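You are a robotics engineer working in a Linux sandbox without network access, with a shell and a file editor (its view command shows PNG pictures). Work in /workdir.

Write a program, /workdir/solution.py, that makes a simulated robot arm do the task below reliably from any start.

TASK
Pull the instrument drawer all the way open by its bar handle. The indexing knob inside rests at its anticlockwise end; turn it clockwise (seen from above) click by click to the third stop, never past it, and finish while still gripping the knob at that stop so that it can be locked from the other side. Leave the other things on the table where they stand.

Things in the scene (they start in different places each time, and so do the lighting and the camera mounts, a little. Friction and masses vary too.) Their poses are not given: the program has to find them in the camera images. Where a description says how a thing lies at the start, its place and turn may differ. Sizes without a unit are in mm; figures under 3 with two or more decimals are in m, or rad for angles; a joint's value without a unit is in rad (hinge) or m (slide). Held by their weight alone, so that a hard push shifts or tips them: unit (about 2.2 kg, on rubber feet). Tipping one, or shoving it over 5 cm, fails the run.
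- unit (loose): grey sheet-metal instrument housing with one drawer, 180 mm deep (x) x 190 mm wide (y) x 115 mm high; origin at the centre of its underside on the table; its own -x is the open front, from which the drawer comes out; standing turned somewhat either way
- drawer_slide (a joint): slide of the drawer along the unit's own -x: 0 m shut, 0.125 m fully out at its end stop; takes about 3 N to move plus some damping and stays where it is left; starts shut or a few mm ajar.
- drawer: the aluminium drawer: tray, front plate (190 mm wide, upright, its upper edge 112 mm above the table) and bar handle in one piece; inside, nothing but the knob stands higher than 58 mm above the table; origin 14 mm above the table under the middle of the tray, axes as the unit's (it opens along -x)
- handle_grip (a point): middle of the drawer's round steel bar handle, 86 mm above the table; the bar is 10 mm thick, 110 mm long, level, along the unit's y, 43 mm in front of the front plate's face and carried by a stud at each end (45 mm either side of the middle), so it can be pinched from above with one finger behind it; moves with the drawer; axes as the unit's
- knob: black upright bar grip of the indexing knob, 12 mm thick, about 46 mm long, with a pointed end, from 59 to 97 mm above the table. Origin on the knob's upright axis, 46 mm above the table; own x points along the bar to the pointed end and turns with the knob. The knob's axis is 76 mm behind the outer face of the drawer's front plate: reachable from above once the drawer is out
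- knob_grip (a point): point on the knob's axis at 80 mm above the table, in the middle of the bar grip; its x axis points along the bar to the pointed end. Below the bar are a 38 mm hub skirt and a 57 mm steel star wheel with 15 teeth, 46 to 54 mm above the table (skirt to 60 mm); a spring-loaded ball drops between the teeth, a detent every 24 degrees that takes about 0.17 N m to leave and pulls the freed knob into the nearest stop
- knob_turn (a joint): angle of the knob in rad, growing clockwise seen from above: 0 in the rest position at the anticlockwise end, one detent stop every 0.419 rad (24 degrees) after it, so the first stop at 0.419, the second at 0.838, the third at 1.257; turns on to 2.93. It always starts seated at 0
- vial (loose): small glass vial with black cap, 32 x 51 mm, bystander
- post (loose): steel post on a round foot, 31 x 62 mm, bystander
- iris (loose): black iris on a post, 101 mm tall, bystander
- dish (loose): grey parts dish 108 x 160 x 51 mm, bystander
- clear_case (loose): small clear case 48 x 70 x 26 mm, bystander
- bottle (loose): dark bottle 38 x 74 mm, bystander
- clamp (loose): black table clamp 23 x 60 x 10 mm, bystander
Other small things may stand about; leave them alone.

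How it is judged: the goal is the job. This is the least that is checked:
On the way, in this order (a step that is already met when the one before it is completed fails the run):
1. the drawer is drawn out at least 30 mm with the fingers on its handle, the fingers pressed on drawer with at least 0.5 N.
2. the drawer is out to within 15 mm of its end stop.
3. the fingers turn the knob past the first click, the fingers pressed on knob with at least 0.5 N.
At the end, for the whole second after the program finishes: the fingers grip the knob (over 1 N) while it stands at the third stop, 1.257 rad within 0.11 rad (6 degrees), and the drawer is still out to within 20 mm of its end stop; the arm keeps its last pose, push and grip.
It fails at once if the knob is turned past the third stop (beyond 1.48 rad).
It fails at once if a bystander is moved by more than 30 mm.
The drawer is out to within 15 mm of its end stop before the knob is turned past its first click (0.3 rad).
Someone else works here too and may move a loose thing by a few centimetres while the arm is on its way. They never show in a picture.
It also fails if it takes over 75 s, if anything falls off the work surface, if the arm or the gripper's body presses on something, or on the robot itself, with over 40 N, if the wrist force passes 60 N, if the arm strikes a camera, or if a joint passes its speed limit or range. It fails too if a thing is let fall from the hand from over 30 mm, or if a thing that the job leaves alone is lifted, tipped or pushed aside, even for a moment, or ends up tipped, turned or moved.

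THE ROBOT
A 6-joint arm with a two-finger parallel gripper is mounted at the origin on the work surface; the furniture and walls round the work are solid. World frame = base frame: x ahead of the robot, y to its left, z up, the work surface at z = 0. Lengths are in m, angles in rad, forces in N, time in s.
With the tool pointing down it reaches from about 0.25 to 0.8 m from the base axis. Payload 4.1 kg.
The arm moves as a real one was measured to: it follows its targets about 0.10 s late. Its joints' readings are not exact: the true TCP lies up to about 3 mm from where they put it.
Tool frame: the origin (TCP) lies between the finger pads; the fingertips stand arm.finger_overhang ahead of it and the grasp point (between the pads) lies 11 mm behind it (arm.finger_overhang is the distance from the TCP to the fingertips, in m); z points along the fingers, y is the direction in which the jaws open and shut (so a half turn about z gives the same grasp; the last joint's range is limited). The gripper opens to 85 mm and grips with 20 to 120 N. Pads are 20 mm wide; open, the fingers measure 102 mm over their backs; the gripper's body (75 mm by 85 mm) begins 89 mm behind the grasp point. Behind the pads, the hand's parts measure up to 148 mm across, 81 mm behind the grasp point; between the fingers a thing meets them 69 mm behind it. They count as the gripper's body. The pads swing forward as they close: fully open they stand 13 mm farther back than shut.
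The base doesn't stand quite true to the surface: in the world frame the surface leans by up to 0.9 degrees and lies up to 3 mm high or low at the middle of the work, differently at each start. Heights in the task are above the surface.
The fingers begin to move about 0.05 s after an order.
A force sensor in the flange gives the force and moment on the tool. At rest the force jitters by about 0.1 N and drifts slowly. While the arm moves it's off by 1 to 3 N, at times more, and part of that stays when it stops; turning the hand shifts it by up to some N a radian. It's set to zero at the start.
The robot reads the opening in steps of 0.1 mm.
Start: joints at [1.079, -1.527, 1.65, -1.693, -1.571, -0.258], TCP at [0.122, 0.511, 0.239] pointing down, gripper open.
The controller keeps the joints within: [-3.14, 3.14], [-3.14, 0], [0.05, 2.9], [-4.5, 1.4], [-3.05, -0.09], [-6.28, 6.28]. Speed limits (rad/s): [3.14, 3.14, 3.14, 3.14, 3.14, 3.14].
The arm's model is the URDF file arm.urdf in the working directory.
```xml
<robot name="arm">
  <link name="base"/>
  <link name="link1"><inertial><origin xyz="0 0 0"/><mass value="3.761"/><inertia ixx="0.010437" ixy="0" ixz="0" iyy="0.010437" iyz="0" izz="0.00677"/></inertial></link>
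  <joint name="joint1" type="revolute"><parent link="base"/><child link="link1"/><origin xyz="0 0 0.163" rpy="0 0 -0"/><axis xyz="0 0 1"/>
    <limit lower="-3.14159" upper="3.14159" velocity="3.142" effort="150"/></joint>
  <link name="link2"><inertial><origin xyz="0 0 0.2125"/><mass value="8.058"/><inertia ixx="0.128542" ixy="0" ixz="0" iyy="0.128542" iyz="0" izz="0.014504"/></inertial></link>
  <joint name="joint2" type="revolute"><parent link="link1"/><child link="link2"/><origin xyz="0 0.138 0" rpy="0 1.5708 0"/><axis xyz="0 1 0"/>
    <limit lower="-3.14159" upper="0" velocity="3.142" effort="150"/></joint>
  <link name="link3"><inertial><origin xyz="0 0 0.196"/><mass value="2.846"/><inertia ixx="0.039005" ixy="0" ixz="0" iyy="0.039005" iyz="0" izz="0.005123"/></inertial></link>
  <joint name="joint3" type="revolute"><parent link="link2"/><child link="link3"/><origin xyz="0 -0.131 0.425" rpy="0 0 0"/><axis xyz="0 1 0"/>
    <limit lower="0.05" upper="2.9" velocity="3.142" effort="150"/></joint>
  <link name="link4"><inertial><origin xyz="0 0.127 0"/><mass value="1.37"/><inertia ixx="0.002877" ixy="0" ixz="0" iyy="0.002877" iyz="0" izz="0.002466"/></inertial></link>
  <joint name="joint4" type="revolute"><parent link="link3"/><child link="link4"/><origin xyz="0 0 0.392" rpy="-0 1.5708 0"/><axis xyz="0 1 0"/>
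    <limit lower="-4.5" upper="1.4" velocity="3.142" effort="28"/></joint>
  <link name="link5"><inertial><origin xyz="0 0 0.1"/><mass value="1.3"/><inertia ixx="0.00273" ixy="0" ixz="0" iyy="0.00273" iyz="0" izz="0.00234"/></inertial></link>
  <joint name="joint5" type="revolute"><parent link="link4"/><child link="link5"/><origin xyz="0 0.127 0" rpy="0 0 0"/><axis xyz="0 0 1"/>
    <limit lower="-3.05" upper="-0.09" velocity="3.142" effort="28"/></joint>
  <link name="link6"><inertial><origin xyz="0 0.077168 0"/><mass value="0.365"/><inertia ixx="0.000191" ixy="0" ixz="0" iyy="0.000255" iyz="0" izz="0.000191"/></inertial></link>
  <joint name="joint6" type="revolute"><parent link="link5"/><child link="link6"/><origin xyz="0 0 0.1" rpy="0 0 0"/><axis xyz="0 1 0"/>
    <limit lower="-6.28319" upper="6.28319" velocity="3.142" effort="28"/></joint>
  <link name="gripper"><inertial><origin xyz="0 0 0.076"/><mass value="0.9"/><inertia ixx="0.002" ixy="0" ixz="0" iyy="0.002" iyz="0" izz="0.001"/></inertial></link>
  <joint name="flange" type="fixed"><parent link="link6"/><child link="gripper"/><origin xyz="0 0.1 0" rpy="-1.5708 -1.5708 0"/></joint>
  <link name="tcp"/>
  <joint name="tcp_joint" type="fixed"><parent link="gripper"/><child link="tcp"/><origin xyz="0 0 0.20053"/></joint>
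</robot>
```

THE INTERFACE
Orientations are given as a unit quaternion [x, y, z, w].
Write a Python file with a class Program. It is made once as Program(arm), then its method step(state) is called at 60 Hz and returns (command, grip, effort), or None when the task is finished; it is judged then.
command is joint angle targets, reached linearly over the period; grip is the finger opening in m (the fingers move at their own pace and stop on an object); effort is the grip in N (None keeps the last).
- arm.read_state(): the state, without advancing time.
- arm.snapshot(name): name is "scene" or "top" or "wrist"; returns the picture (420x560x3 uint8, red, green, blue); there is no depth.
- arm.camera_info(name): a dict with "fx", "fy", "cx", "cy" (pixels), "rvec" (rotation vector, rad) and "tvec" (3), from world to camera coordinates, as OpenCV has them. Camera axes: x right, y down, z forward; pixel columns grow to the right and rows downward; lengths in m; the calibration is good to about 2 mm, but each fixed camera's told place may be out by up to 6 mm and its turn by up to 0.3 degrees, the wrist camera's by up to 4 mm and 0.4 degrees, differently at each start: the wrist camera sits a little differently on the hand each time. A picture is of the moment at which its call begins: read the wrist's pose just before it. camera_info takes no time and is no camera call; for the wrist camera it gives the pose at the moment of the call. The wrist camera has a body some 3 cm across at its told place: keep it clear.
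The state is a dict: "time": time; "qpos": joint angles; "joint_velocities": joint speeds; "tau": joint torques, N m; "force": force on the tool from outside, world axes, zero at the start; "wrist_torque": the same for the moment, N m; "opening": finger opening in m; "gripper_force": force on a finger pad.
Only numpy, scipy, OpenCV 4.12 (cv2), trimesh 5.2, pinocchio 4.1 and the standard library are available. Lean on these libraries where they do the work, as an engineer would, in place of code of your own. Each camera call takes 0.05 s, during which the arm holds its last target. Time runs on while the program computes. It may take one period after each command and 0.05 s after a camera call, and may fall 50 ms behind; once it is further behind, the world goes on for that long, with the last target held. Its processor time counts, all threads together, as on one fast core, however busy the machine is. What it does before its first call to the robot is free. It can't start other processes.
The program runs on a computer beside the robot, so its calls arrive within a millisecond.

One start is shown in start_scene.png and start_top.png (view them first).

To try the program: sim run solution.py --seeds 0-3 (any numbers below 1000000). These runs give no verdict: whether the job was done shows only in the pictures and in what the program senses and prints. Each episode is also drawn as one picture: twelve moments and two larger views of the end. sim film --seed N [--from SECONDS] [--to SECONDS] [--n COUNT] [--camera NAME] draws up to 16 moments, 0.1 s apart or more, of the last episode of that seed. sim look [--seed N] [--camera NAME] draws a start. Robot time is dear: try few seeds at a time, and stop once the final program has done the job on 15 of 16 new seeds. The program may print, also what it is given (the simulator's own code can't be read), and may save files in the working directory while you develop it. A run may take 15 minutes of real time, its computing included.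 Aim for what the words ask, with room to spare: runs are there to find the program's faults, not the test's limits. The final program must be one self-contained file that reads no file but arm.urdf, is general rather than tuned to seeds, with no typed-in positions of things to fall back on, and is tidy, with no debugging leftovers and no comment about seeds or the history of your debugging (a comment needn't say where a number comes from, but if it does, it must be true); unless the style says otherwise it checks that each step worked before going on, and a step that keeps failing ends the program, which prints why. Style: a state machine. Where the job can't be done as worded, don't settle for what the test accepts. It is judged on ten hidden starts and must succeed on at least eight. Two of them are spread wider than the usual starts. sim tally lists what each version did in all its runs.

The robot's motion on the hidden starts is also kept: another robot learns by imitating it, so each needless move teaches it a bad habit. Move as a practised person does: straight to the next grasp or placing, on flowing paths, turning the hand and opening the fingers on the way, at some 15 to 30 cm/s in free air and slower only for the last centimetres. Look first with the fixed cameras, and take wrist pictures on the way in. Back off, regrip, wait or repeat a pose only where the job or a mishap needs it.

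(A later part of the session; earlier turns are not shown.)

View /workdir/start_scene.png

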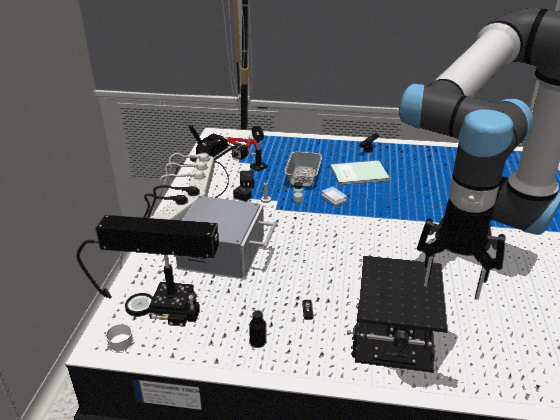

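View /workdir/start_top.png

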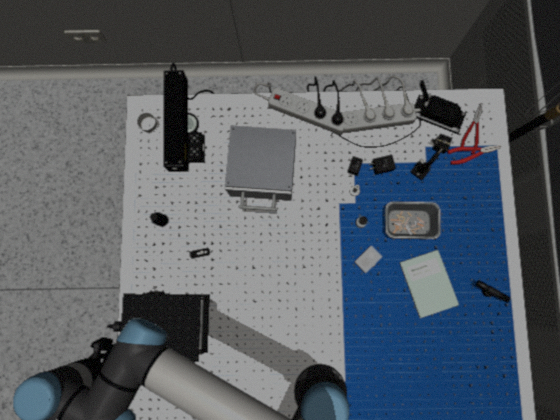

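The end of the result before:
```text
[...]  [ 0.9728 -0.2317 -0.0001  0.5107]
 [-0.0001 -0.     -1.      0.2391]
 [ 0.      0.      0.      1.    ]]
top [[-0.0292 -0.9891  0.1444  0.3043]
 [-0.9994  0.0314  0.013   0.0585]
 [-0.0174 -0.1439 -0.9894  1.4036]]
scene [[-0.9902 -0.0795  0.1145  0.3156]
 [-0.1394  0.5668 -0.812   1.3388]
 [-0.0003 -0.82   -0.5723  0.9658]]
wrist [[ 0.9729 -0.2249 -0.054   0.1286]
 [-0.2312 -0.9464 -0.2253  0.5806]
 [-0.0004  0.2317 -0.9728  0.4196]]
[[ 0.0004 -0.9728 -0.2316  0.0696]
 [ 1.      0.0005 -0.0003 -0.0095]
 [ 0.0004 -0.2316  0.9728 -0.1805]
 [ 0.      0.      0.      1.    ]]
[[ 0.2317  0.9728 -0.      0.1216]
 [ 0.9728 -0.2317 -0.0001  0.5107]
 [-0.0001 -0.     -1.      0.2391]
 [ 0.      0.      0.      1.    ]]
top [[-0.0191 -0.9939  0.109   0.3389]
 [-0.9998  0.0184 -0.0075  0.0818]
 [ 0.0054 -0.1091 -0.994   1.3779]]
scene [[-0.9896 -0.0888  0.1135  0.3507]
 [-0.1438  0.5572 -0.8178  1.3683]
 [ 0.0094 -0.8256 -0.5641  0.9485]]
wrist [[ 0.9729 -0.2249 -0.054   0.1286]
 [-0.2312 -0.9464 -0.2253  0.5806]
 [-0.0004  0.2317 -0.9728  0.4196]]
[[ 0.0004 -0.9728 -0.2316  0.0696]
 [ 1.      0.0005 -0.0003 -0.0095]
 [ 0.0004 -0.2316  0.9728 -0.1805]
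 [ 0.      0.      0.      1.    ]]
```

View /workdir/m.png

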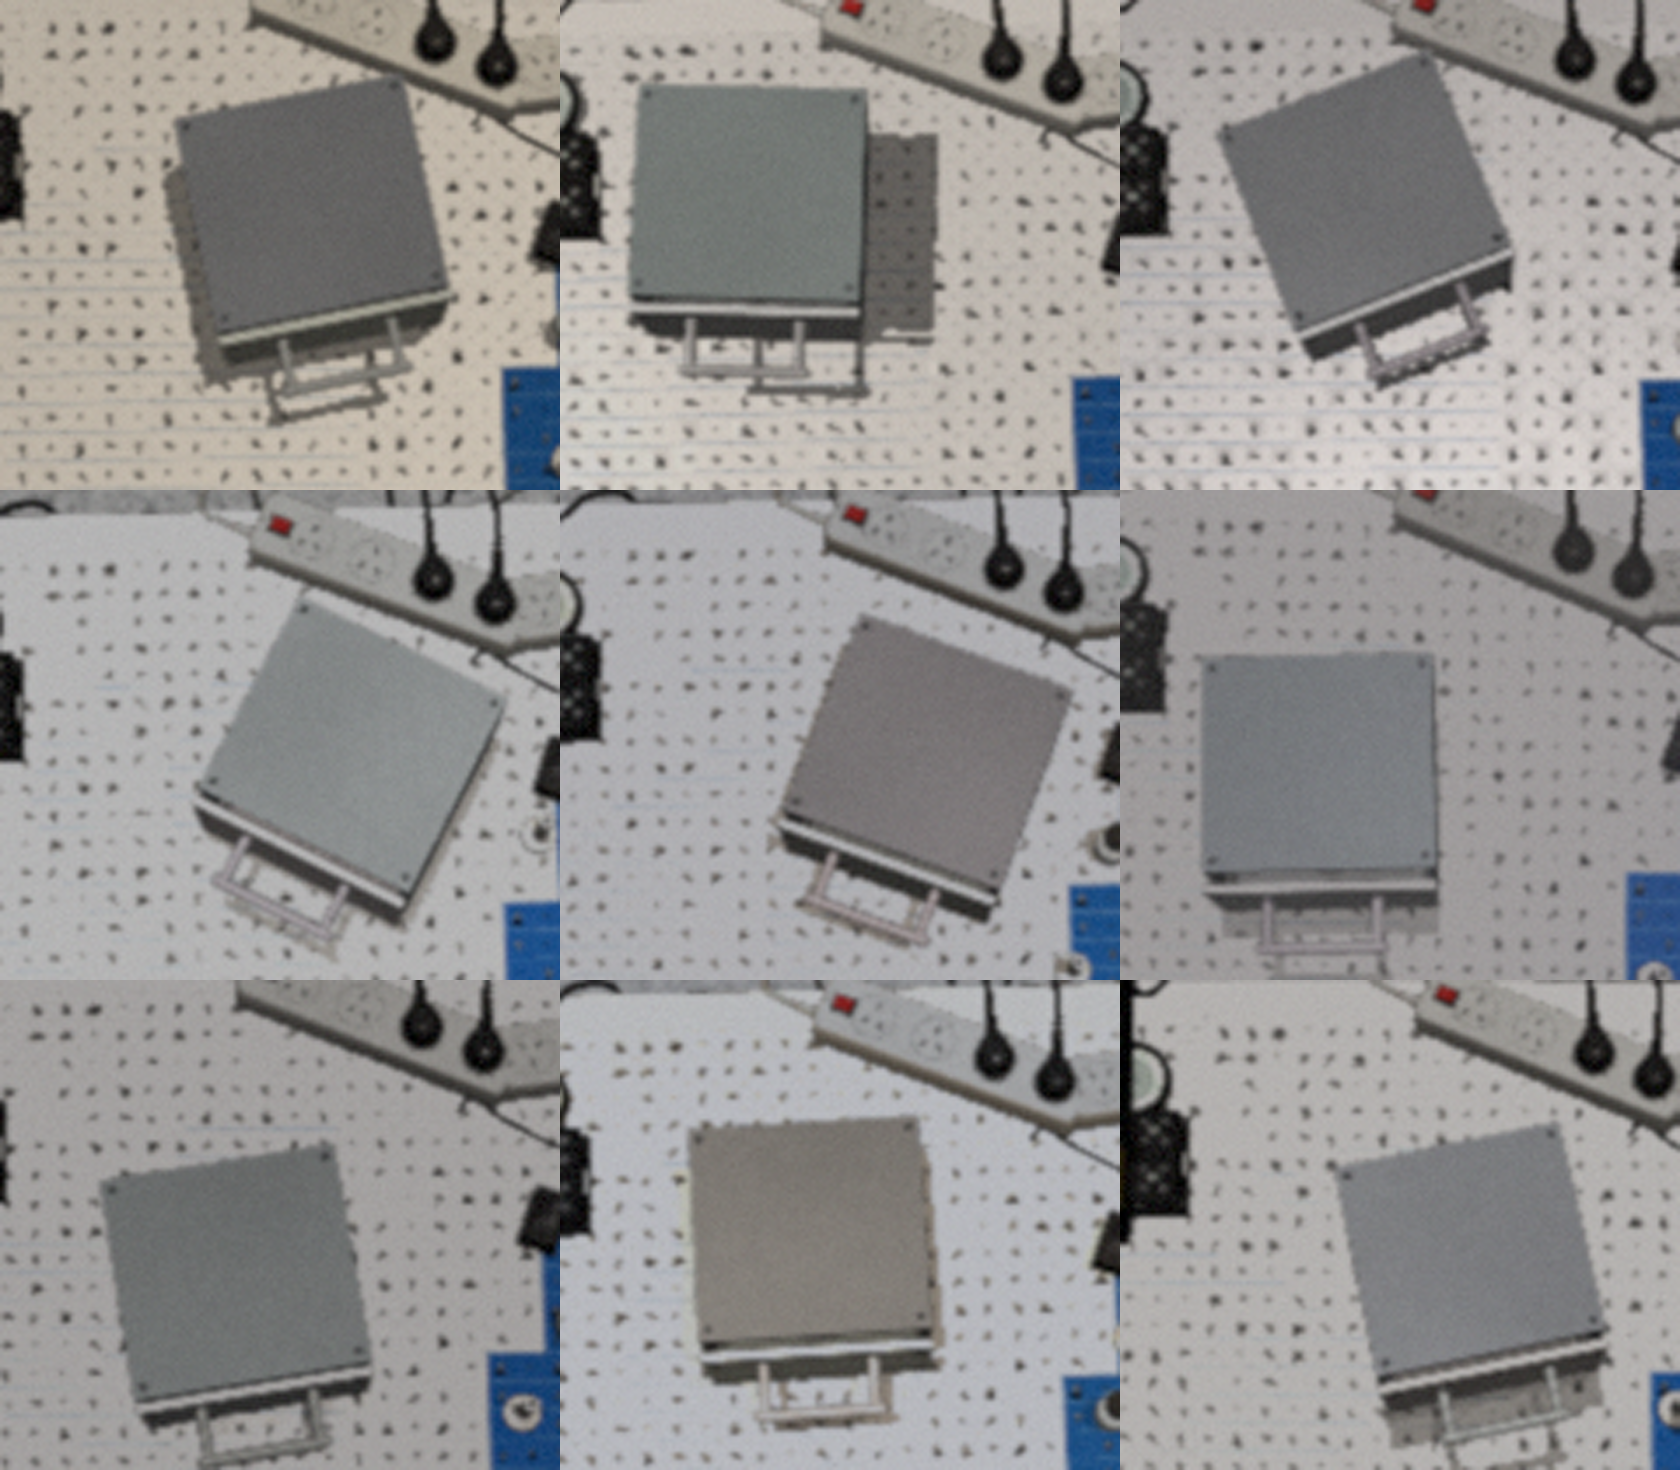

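```bash
cd /workdir; cat > coarse.py <<'E'
import numpy as np,cv2
class View:
    def __init__(s,info,img):
        s.K=np.array([[info['fx'],0,info['cx']],[0,info['fy'],info['cy']],[0,0,1]])
        s.R=cv2.Rodrigues(np.asarray(info['rvec'],float))[0]; s.t=np.asarray(info['tvec'],float); s.img=img
    def project(s,P):
        p=(P@s.R.T+s.t)@s.K.T
        return p[...,:2]/p[...,2:]
    def plan(s,src,c,yaw,z,half,res):
        n=int(2*half/res)+1;co,si=np.cos(yaw),np.sin(yaw)
        A=np.array([[co*res,-si*res,c[0]-half*(co-si)],[si*res,co*res,c[1]-half*(si+co)],[0,0,z]])
        H=s.R@A;H[:,2]+=s.t
        return cv2.warpPerspective(src,s.K@H,(n,n),flags=cv2.INTER_LINEAR|cv2.WARP_INVERSE_MAP),A
def find_lid(v):
    g=np.log(cv2.cvtColor(v.img,cv2.COLOR_RGB2GRAY).astype(np.float32)+10)
    res=.003;best=(-1,)
    for yaw in np.radians(np.arange(-44,45,2)):
        p,A=v.plan(g,(.55,.05),yaw,.115,.48,res)
        gx=cv2.Sobel(p,cv2.CV_32F,1,0)/8;gy=cv2.Sobel(p,cv2.CV_32F,0,1)/8
        ex=np.abs(cv2.blur(np.clip(gx,-.06,.06),(1,57)));ey=np.abs(cv2.blur(np.clip(gy,-.06,.06),(55,1)))
        rough=cv2.blur(np.minimum(np.hypot(gx,gy),.1),(52,54))
        sc=np.sqrt(np.sqrt(np.roll(ex,30,1)*np.roll(ex,-30,1)*np.roll(ey,32,0)*np.roll(ey,-31,0)))/(rough+.004)
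        _,m,_,l=cv2.minMaxLoc(sc)
        if m>best[0]: best=(m,(A@[l[0],l[1],1])[:2],yaw)
    return best
if __name__=='__main__':
    import pickle,time
    c=pickle.load(open('data/p0_0.pkl','rb'))['top'][0]
    out=[]
    for i in range(4,13):
        im=cv2.imread(f'pics/look_{i}.png');v=View(c,im[...,::-1].copy());t=time.process_time();b=find_lid(v);print(b,time.process_time()-t)
        co,si=np.cos(b[2]),np.sin(b[2])
        P=np.array([[b[1][0]+co*x-si*y,b[1][1]+si*x+co*y,.115] for x,y in((.09,.095),(.09,-.095),(-.09,-.095),(-.09,.095))])
        cv2.polylines(im,[v.project(P).round().astype(np.int32)],True,(0,0,255));out.append(im[60:260,150:400])
    cv2.imwrite('m.png',np.vstack([np.hstack(out[i:i+3]) for i in (0,3,6)]))
E
python3 coarse.py
python3 - <<'E'
import sys;sys.path.insert(0,'/workdir')
import pickle,cv2,numpy as np
from coarse import View
d=pickle.load(open('/workdir/data/p0_0.pkl','rb'))
a,b=View(*d['top']),View(*d['scene'])
def tri(p,q):
    X=cv2.triangulatePoints(a.K@np.c_[a.R,a.t],b.K@np.c_[b.R,b.t],np.array(p,float),np.array(q,float));return (X[:3]/X[3]).ravel()
print('lamp',tri((177,160),(217,205)),tri((155,161),(215,217)),'jack',tri((201,288),(366,245)),tri((114,288),(360,306)))
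E
```

View /workdir/m.png

```text
(3.6899502277374268, array([0.68469034, 0.09811978]), np.float64(0.17453292519943295)) 0.17039098200000002
(5.565051078796387, array([0.692979  , 0.20239752]), np.float64(-0.06981317007977318)) 0.13682661899999993
(5.226284503936768, array([0.69427047, 0.15359069]), np.float64(0.3490658503988659)) 0.1250328930000001
(5.724727153778076, array([0.64033211, 0.06652606]), np.float64(-0.4886921905584123)) 0.12059028100000002
(5.435154914855957, array([0.63190081, 0.05250157]), np.float64(-0.3839724354387525)) 0.12205261099999998
(5.525868892669678, array([0.631, 0.191]), np.float64(0.0)) 0.1231177080000001
(4.126199722290039, array([0.61007445, 0.16144533]), np.float64(0.13962634015954636)) 0.12919468700000003
(5.038122177124023, array([0.64869221, 0.1465031 ]), np.float64(0.03490658503988659)) 0.13080266699999998
(5.758784294128418, array([0.62872754, 0.06997435]), np.float64(0.17453292519943295)) 0.12317803399999994
lamp [0.59466183 0.34766306 0.27185888] [0.58857773 0.40098708 0.27900501] jack [0.2681277  0.31130411 0.16641565] [0.27769528 0.53362873 0.1900257 ]
```

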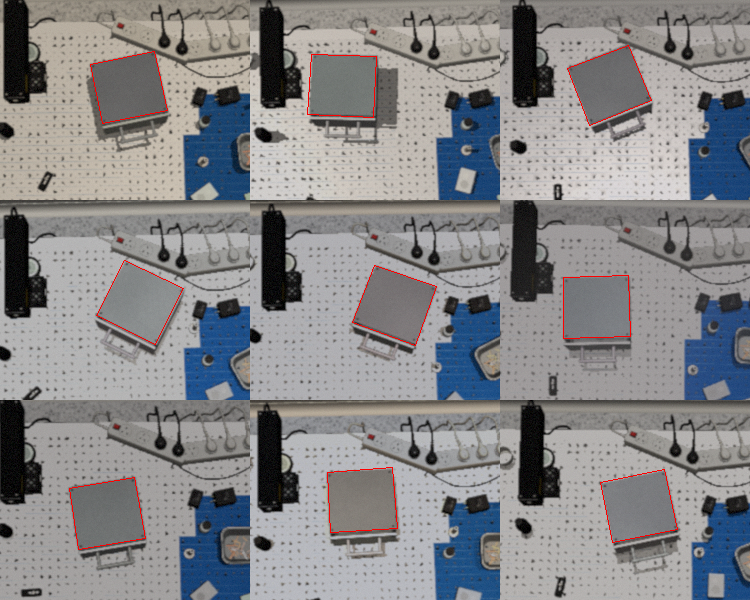

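```bash
cd /workdir; cat > probe1.py <<'E'
import numpy as np, pickle, os, cv2, pinocchio as pin
exec(open('coarse.py').read().split("if __name__")[0])
def mj(u):
    u=min(max(u,0),1);return u**3*(10-15*u+6*u*u)
class Program:
    def __init__(s, arm):
        s.arm=arm;s.m=pin.buildModelFromUrdf('arm.urdf');s.D=s.m.createData();s.f=s.m.getFrameId('tcp');s.g=s.run()
    def ik(s,p):
        c,si=np.cos(p[3]),np.sin(p[3]);R=np.array([[c,si,0],[si,-c,0],[0,0,-1]])
        for _ in range(3):
            J=pin.computeFrameJacobian(s.m,s.D,s.q,s.f,pin.LOCAL_WORLD_ALIGNED);pin.framesForwardKinematics(s.m,s.D,s.q);T=s.D.oMf[s.f]
            s.q=s.q+np.linalg.solve(J,np.r_[p[:3]-T.translation,pin.log3(R@T.rotation.T)])
        return s.q
    def step(s,st):
        s.st=st;return next(s.g,None)
    def shot(s,n):
        st=s.arm.read_state();i=s.arm.camera_info(n);im=s.arm.snapshot(n);s.log.append((n,st,i,im));return View(i,im)
    def run(s):
        s.log=[];s.q=s.st['qpos'].copy();pin.framesForwardKinematics(s.m,s.D,s.q);T=s.D.oMf[s.f]
        p0=np.r_[T.translation,np.arctan2(T.rotation[1,0],T.rotation[0,0])]
        _,c,yaw=find_lid(s.shot('top'));print(c,yaw)
        h=c-.143*np.array([np.cos(yaw),np.sin(yaw)])
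        d=np.r_[h,p0[2],yaw-np.pi/2]-p0
        yield s.q,.085,None
        t0=s.st['time'];todo=[1.8,2.2,2.6,3.0,3.4,4.0];tr=[]
        while todo:
            t=s.st['time']-t0
            p=p0+d*mj(t/2.9)+np.array([0,0,.135-p0[2],0])*mj((t-2.0)/1.5)
            tr.append((s.st,p))
            yield s.ik(p),.042,None
            if t>todo[0]: todo.pop(0);s.shot('wrist')
        s.shot('top');s.shot('scene')
        k=len([f for f in os.listdir('data') if f.startswith('p1')])
        pickle.dump((s.log,tr,c,yaw),open(f'data/p1_{k}.pkl','wb'))
E
sim run probe1.py --seeds 2-4; python3 - <<'E'
import pickle,cv2,numpy as np
rows=[]
for k in range(3):
    L=pickle.load(open(f'/workdir/data/p1_{k}.pkl','rb'))[0]
    rows.append(np.hstack([L[i][3][...,::-1] for i in (1,3,6,7)]))
cv2.imwrite('/workdir/m.png',np.vstack(rows))
E
```

View /workdir/m.png

```text
seed 2: ran (5.6 s, 0.05 s of it while the program computed)
  peaks (forces smoothed over 0.04 s; joint_speed as a share of its limit): {'wrist_N': 4.83, 'joint_speed': 0.46}; upsets: ['unit was moved 19 mm at 3.4 s']
  printed:
    [0.692979   0.20239752] -0.06981317007977318
seed 3: ran (5.55 s)
  peaks (forces smoothed over 0.04 s; joint_speed as a share of its limit): {'wrist_N': 5.45, 'joint_speed': 0.33}; upsets: ['unit was moved 25 mm at 2.3 s']
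  printed:
    [0.68778577 0.15743873] 0.3839724354387525
seed 4: ran (5.55 s)
  peaks (forces smoothed over 0.04 s; joint_speed as a share of its limit): {'wrist_N': 5.16, 'joint_speed': 0.52}
  printed:
    [0.65887401 0.05666716] -0.4886921905584123
seed 2 drawn, picture: /workdir/pics/film_5_2.png
seed 3 drawn, picture: /workdir/pics/film_5_3.png
seed 4 drawn, picture: /workdir/pics/film_5_4.png
3 run
```

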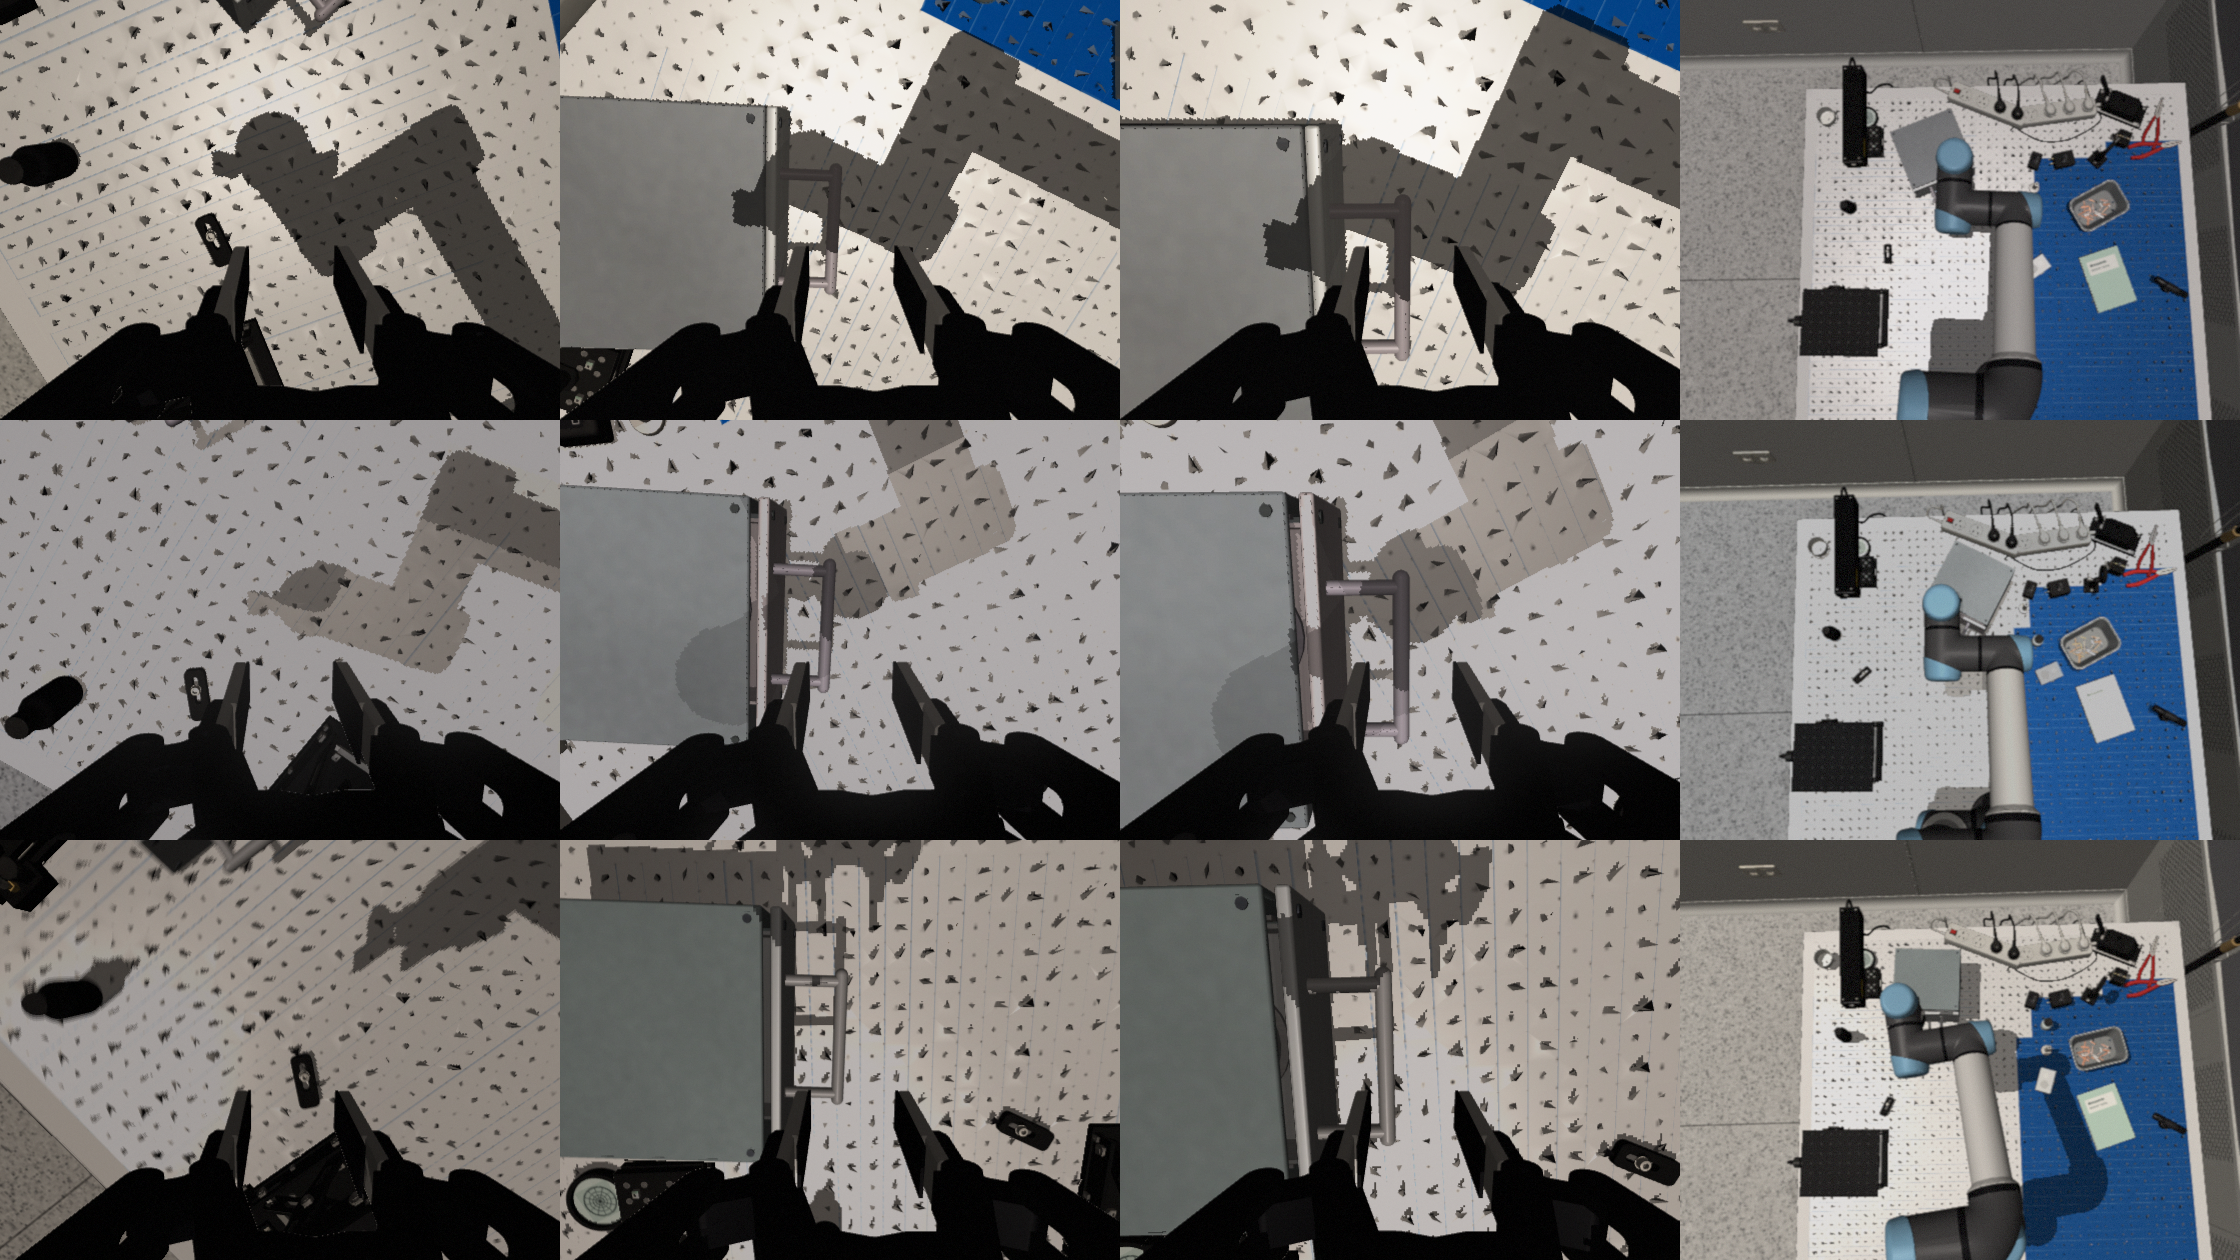

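```bash
cd /workdir; cat > t1.py <<'E'
import pickle,cv2,numpy as np
from coarse import View
rows=[]
for k in range(3):
    L,tr,c,yaw=pickle.load(open(f'data/p1_{k}.pkl','rb'))
    h=c-.11*np.array([np.cos(yaw),np.sin(yaw)]);r=[]
    for i in (2,3,4,5,6):
        v=View(L[i][2],L[i][3]);p,A=v.plan(v.img[...,::-1].copy(),h,yaw,.113,.13,.0005);p=p[:,100:460].copy()
        print(L[i][1]['time'],(-v.R.T@v.t).round(3))
        for x in range(0,360,40): cv2.line(p,(x,0),(x,12),(0,0,255))
        r.append(p)
    rows.append(np.hstack(r))
cv2.imwrite('m.png',np.vstack(rows))
E
python3 t1.py
```

View /workdir/m.png

```text
2.3 [0.554 0.107 0.419]
2.7 [0.585 0.052 0.395]
3.1 [0.59  0.043 0.346]
3.5 [0.59  0.043 0.317]
4.1 [0.59  0.043 0.315]
2.3 [0.487 0.101 0.419]
2.7 [0.505 0.064 0.395]
3.1 [0.508 0.058 0.346]
3.5 [0.508 0.058 0.317]
4.1 [0.508 0.058 0.315]
2.35 [0.527 0.185 0.419]
2.75 [0.551 0.148 0.395]
3.15 [0.555 0.142 0.346]
3.5333 [0.555 0.142 0.317]
4.15 [0.555 0.142 0.315]
```

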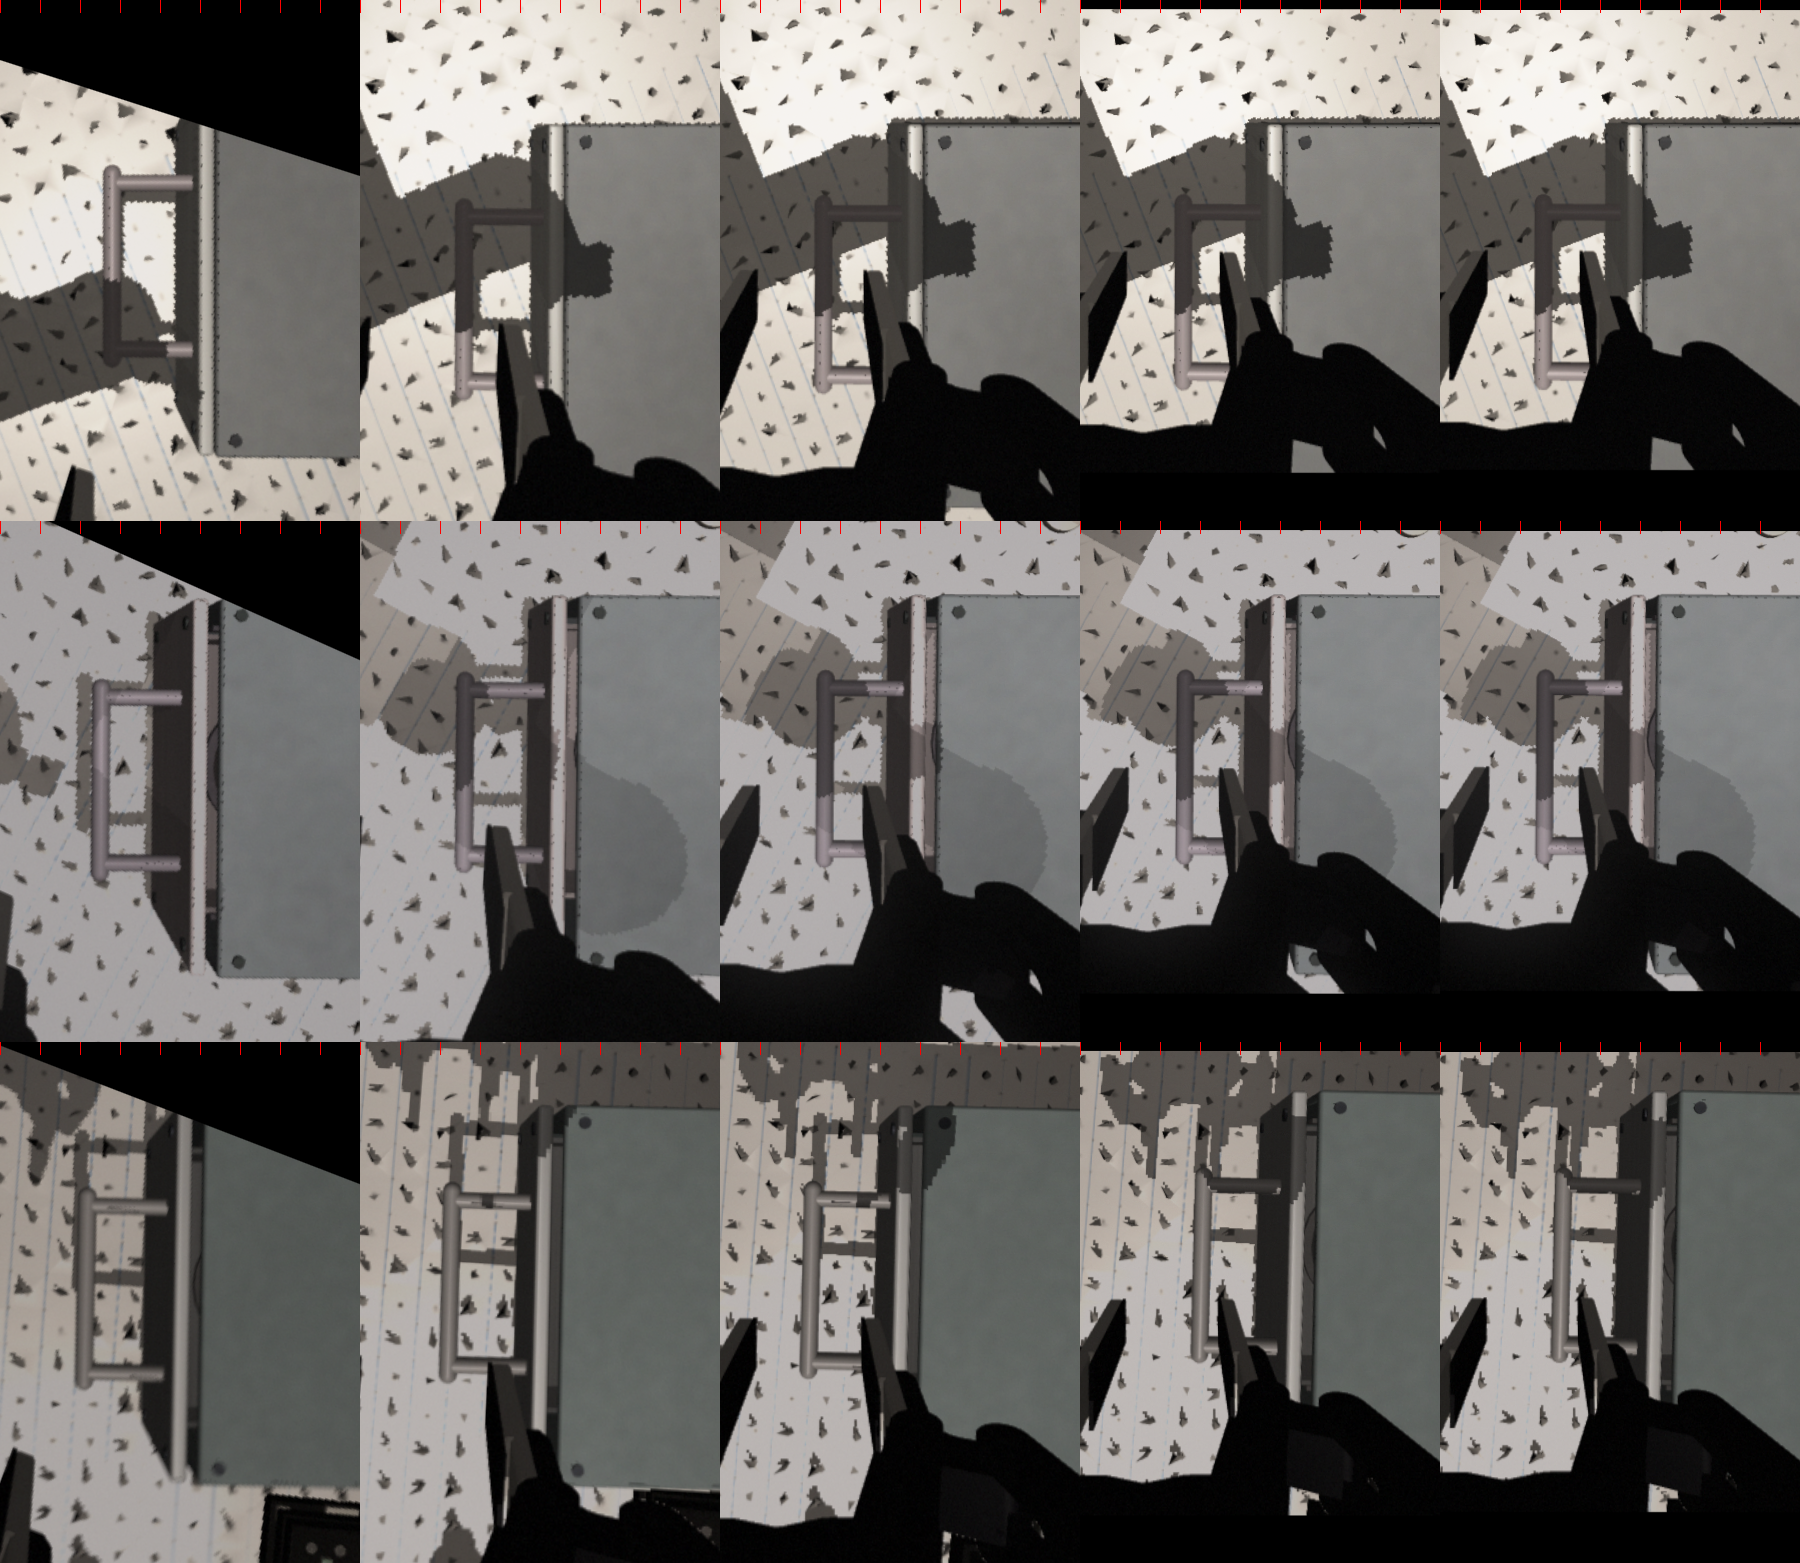

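```bash
cd /workdir; cat > vis.py <<'E'
import cv2
import numpy as np
import pinocchio as pin
from scipy.optimize import least_squares

cv2.setNumThreads(1)

# The unit in its own frame, in m.
LID_X, LID_Y, LID_Z = 0.090, 0.095, 0.115      # half depth, half width, height
PLATE_X, PLATE_Z, PLATE_THICK = -0.099, 0.112, 0.008    # outer face when shut, upper edge
BAR_X, BAR_Z, BAR_RADIUS = PLATE_X - 0.043, 0.086, 0.005
STUD_Y, STUD_RADIUS = 0.045, 0.004
TRAVEL = 0.125


def turn(yaw):
    """Rotation about the vertical."""
    return pin.rpy.rpyToMatrix(0.0, 0.0, float(yaw))


def place(pose, points):
    """World position of points given in the frame pose = (x, y, z, yaw, ...)."""
    return np.asarray(points, float) @ turn(pose[3]).T + pose[:3]


class View:
    """One picture with its calibration."""

    def __init__(self, info, image):
        self.K = np.array([[info["fx"], 0, info["cx"]], [0, info["fy"], info["cy"]], [0, 0, 1]])
        self.R = cv2.Rodrigues(np.asarray(info["rvec"], float))[0]
        self.eye = -self.R.T @ np.asarray(info["tvec"], float)
        self.grey = cv2.cvtColor(image, cv2.COLOR_RGB2GRAY).astype(np.float32)
        self.log = np.log(self.grey + 10)   # the same contrast in light and in shadow
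        self.clear = np.ones_like(self.grey)

    def project(self, points):
        p = (points - self.eye) @ self.R.T @ self.K.T
        return p[..., :2] / p[..., 2:]

    def sample(self, layer, pixels):
        return cv2.remap(layer, pixels.astype(np.float32), None, cv2.INTER_LINEAR)

    def plan(self, layer, pose, height, half, cell):
        """A level square round pose, seen from above: columns along its x, rows along its y."""
        axes = turn(pose[3])
        corner = place(pose, [-half, -half, height]) - self.eye
        warp = self.K @ self.R @ np.column_stack([axes[:, 0] * cell, axes[:, 1] * cell, corner])
        size = round(2 * half / cell) + 1
        return cv2.warpPerspective(layer, warp, (size, size),
                                   flags=cv2.INTER_LINEAR | cv2.WARP_INVERSE_MAP)

    def mask_hand(self, hand, opening):
        """Leave out the part of a wrist picture that the gripper covers."""
        inner = opening / 2 - 0.003
        boxes = [((-0.013, 0.013), (inner, inner + 0.015), (-0.04, 0.010)),
                 ((-0.020, 0.020), (inner, inner + 0.035), (-0.09, -0.030)),
                 ((-0.020, 0.020), (0.0, 0.085), (-0.11, -0.068))]
        for box in boxes:
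            corners = np.array(np.meshgrid(*box)).reshape(3, -1).T
            for side in (1, -1):
                pixels = self.project((corners * [1, side, 1]) @ hand.rotation.T + hand.translation)
                cv2.fillConvexPoly(self.clear, cv2.convexHull(pixels.astype(np.int32)), 0)


def search_lid(view, around, reach, yaws, cell):
    """Best place for a smooth rectangle of the lid's size with a sharp rim: (score, pose)."""
    half = cell * round((reach + LID_Y + 0.01) / cell)
    nx, ny, rim = round(LID_X / cell), round(LID_Y / cell), round(0.010 / cell)
    inset = rim + 1
    best = (-np.inf, None)
    for yaw in yaws:
        frame = np.r_[around[:3], yaw]
        flat = view.plan(view.log, frame, LID_Z, half, cell)
        seen = cv2.erode(view.plan(view.clear, frame, LID_Z, half, cell), None) > 0.99
        gx = np.clip(cv2.Sobel(flat, cv2.CV_32F, 1, 0, scale=2.0), -1, 1) * seen
        gy = np.clip(cv2.Sobel(flat, cv2.CV_32F, 0, 1, scale=2.0), -1, 1) * seen
        ex, ey = np.abs(cv2.blur(gx, (1, 2 * ny - 3))), np.abs(cv2.blur(gy, (2 * nx - 3, 1)))
        bx, by = cv2.blur(ex, (2 * rim - 3, 1)), cv2.blur(ey, (1, 2 * rim - 3))
        score = -4 * cv2.blur(np.abs(gx) + np.abs(gy), (2 * nx - 5, 2 * ny - 5))
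        for s in (1, -1):
            score += np.roll(ex, s * nx, 1) - 2 * np.roll(bx, s * (nx - inset), 1)
            score += np.roll(ey, s * ny, 0) - 2 * np.roll(by, s * (ny - inset), 0)
        edge = ny + 2
        _, peak, _, (col, row) = cv2.minMaxLoc(score[edge:-edge, edge:-edge])
        if peak > best[0]:
            centre = place(frame, [(col + edge) * cell - half, (row + edge) * cell - half, 0])
            best = (peak, np.r_[centre, yaw])
    return best


def stretch(a, b, count, moves, radius=0.0):
    """Cut the line a-b into pieces: rows of (start, end, moves with the drawer, radius)."""
    ends = np.linspace(a, b, count + 1)
    return np.column_stack([ends[:-1], ends[1:], np.full(count, moves), np.full(count, radius)])


LID_EDGES = np.vstack([stretch((-LID_X, -0.09, LID_Z), (-LID_X, 0.09, LID_Z), 10, 0)]
                      + [stretch((-0.085, y, LID_Z), (0.085, y, LID_Z), 10, 0) for y in (-LID_Y, LID_Y)])
DRAWER_EDGES = np.vstack(
    [stretch((x, -0.09, PLATE_Z), (x, 0.09, PLATE_Z), 10, 1) for x in (PLATE_X, PLATE_X + PLATE_THICK)]
    + [stretch((BAR_X, -0.04, BAR_Z), (BAR_X, 0.04, BAR_Z), 6, 1, s * BAR_RADIUS) for s in (1, -1)]
    + [stretch((BAR_X + 0.008, y, BAR_Z), (PLATE_X - 0.003, y, BAR_Z), 2, 1, s * STUD_RADIUS)
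       for s in (1, -1) for y in (-STUD_Y, STUD_Y)])
UNIT_EDGES = np.vstack([LID_EDGES, DRAWER_EDGES])


def edge_pixels(view, edges, pose):
    """Both ends of each edge piece in the picture; a rod's edge is its outline."""
    slide = np.outer(edges[:, 6], [-pose[4], 0, 0])
    a, b = place(pose, edges[:, :3] + slide), place(pose, edges[:, 3:6] + slide)
    side = np.cross(b - a, a - view.eye)
    side *= edges[:, 7:] / np.linalg.norm(side, axis=1, keepdims=True)
    return view.project(a + side), view.project(b + side)


def edge_profiles(view, edges, pose, offsets):
    """Contrast across each piece at pixel offsets: (contrast, middles, normals, visible)."""
    a, b = edge_pixels(view, edges, pose)
    normal = (b - a)[:, ::-1] * [1, -1] / np.linalg.norm(b - a, axis=1, keepdims=True)
    along = np.linspace(a, b, 10, axis=1)
    steps = np.r_[offsets[0] - 1, offsets, offsets[-1] + 1]
    grid = along[:, :, None] + steps[:, None] * normal[:, None, None]
    grid = grid.reshape(-1, len(steps), 2)
    values = view.sample(view.log, grid).reshape(len(edges), 10, -1)
    visible = view.sample(view.clear, grid).reshape(len(edges), -1).min(1) > 0.99
    contrast = np.abs(np.median(values[..., 2:] - values[..., :-2], axis=1))
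    return contrast, (a + b) / 2, normal, visible


def search_slide(view, pose, slides):
    """The drawer's extension that puts its edges on the picture's."""
    def support(slide):
        contrast, _, _, visible = edge_profiles(view, DRAWER_EDGES, np.r_[pose[:4], slide], np.zeros(1))
        return np.minimum(contrast[visible], 0.3).sum()
    return max(slides, key=support)


def fit_edges(view, edges, guess, spread, windows=(4, 2)):
    """Fit a pose to the picture's edges: (pose, share of the visible pieces that agree)."""
    pose = np.array(guess, float)
    for window in windows:
        offsets = np.arange(-window - 1.0, window + 2)
        contrast, middle, normal, visible = edge_profiles(view, edges, pose, offsets)
        inner = contrast[:, 1:-1]
        peaks = (inner >= contrast[:, :-2]) & (inner > contrast[:, 2:]) & (inner > 0.05)
        merit = peaks * np.minimum(inner, 0.3) * np.exp(-0.5 * (offsets[1:-1] / window) ** 2)
        rows = np.flatnonzero(visible & peaks.any(1))
        if len(rows) < 8:
            return pose, 0.0
        k = merit[rows].argmax(1) + 1
        low, top, high = (contrast[rows, k + d] for d in (-1, 0, 1))
        shift = offsets[k] + 0.5 * (low - high) / (low - 2 * top + high)
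        found = middle[rows] + shift[:, None] * normal[rows]

        def misfit(step):
            a, b = edge_pixels(view, edges[rows], guess + step * spread)
            return np.r_[(((a + b) / 2 - found) * normal[rows]).sum(1), step]

        fit = least_squares(misfit, (pose - guess) / spread, loss="soft_l1", f_scale=0.5,
                            ftol=1e-3, max_nfev=6)
        pose = guess + fit.x * spread
    return pose, np.sum(np.abs(fit.fun[:len(rows)]) < 1.0) / visible.sum()
E
cat > dbg.py <<'E'
import numpy as np,cv2,pinocchio as pin
np.set_printoptions(precision=4,suppress=True,linewidth=170)
m=pin.buildModelFromUrdf('arm.urdf');D=m.createData()
def fk(q):
    pin.framesForwardKinematics(m,D,q);return D.oMf[m.getFrameId('tcp')].copy()
def draw(V,v,img,edges,pose,sc=1):
    im=img[...,::-1].copy();im[...,0][v.clear<1]=120;im=cv2.resize(im,None,fx=sc,fy=sc,interpolation=cv2.INTER_CUBIC)
    for a,b in zip(*V.edge_pixels(v,edges,pose)):
        a,b=(a+.5)*sc-.5,(b+.5)*sc-.5
        cv2.line(im,tuple((a*16).astype(int)),tuple(((a*.4+b*.6)*16).astype(int)),(0,0,255),1,cv2.LINE_AA,4)
    return im
E
cat > t2.py <<'E'
import pickle,time,vis as V
from dbg import *
rows=[]
for k in range(3):
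    L,tr,c,yaw=pickle.load(open(f'data/p1_{k}.pkl','rb'));r=[]
    t=time.process_time();s,p=V.search_lid(V.View(*L[0][2:]),[.55,.05,0],.35,np.radians(np.arange(-45,46,2.5)),.003);print('top',s,p,time.process_time()-t)
    for i in (2,3,4,5,6):
        t=time.process_time()
        v=V.View(*L[i][2:]);v.mask_hand(fk(L[i][1]['qpos']),L[i][1]['opening'])
        s,q=V.search_lid(v,p,.06,p[3]+np.radians(np.arange(-15,16,1.5)),.002);t1=time.process_time()
        sl=V.search_slide(v,q,np.arange(-.003,.02,.001));t2=time.process_time()
        f,g=V.fit_edges(v,V.UNIT_EDGES,np.r_[q,sl],np.array([.01,.01,.004,.05,.005]))
        print(round(s,2),q,round(sl,4),f,round(g,2),np.diff([t,t1,t2,time.process_time()]))
        if i in(2,3,6): r.append(draw(V,v,L[i][3],V.UNIT_EDGES,f))
    rows.append(np.hstack(r))
cv2.imwrite('m.png',np.vstack(rows))
E
python3 t2.py
```

View /workdir/m.png

```text
top 2.5070414543151855 [0.688  0.1559 0.     0.3927] 0.11456489199999997
1.02 [0.6957 0.1634 0.     0.3927] 0.001 [ 0.6936  0.1632  0.0015  0.3908 -0.0011] 0.86 [0.0247 0.0059 0.0104]
0.66 [0.6798 0.1827 0.     0.3665] -0.001 [ 0.679   0.1824  0.0001  0.383  -0.0023] 0.95 [0.0237 0.0045 0.007 ]
0.59 [0.6757 0.1854 0.     0.3927] -0.003 [ 0.6777  0.1846 -0.0007  0.3847 -0.0022] 0.59 [0.0229 0.0045 0.0067]
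0.49 [0.681  0.1853 0.     0.3665] 0.001 [ 0.6803  0.1828  0.0029  0.3606 -0.0008] 0.68 [0.0254 0.0047 0.0087]
0.48 [0.681  0.1853 0.     0.3665] 0.001 [ 0.6805  0.183   0.0025  0.3603 -0.0006] 0.67 [0.023  0.0044 0.0071]
top 2.242934465408325 [ 0.656   0.0523  0.     -0.48  ] 0.11245499400000014
0.91 [ 0.6695  0.0521  0.     -0.48  ] 0.007 [ 0.6699  0.0561 -0.0026 -0.4799  0.0047] 1.0 [0.0242 0.0045 0.008 ]
0.84 [ 0.6722  0.0574  0.     -0.48  ] 0.008 [ 0.6679  0.0548  0.0002 -0.4829  0.0048] 0.9 [0.0236 0.0047 0.0091]
0.64 [ 0.6694  0.0569  0.     -0.4538] 0.006 [ 0.6674  0.0544 -0.0018 -0.4802  0.0049] 0.92 [0.0244 0.0045 0.0083]
0.59 [ 0.6695  0.0565  0.     -0.48  ] 0.006 [ 0.6677  0.0559 -0.0016 -0.479   0.0046] 0.9 [0.0231 0.0044 0.0077]
0.58 [ 0.6694  0.0514  0.     -0.5323] 0.007 [ 0.6672  0.0545  0.0029 -0.5015  0.0045] 0.64 [0.0224 0.0046 0.0083]
top 2.322136163711548 [ 0.6977  0.1997  0.     -0.0436] 0.10791694900000004
1.02 [ 0.6936  0.1979  0.     -0.0436] 0.005 [ 0.6939  0.2002 -0.0021 -0.0507  0.0048] 0.85 [0.0225 0.0046 0.0073]
0.88 [ 0.6937  0.1999  0.     -0.0436] 0.005 [ 0.6939  0.2016 -0.0036 -0.0438  0.005 ] 0.95 [0.0241 0.0046 0.0077]
0.56 [ 0.6958  0.2018  0.     -0.0698] 0.007 [ 0.693   0.2022  0.0002 -0.0485  0.0044] 0.7 [0.0222 0.0046 0.0084]
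0.62 [ 0.7114  0.1947  0.     -0.0698] 0.005 [ 0.71    0.1976 -0.0013 -0.0466  0.0043] 0.7 [0.0231 0.0046 0.0095]
0.61 [ 0.7112  0.1927  0.     -0.0698] 0.005 [ 0.7097  0.1932 -0.001  -0.0458  0.0043] 0.97 [0.0357 0.0079 0.0136]
```

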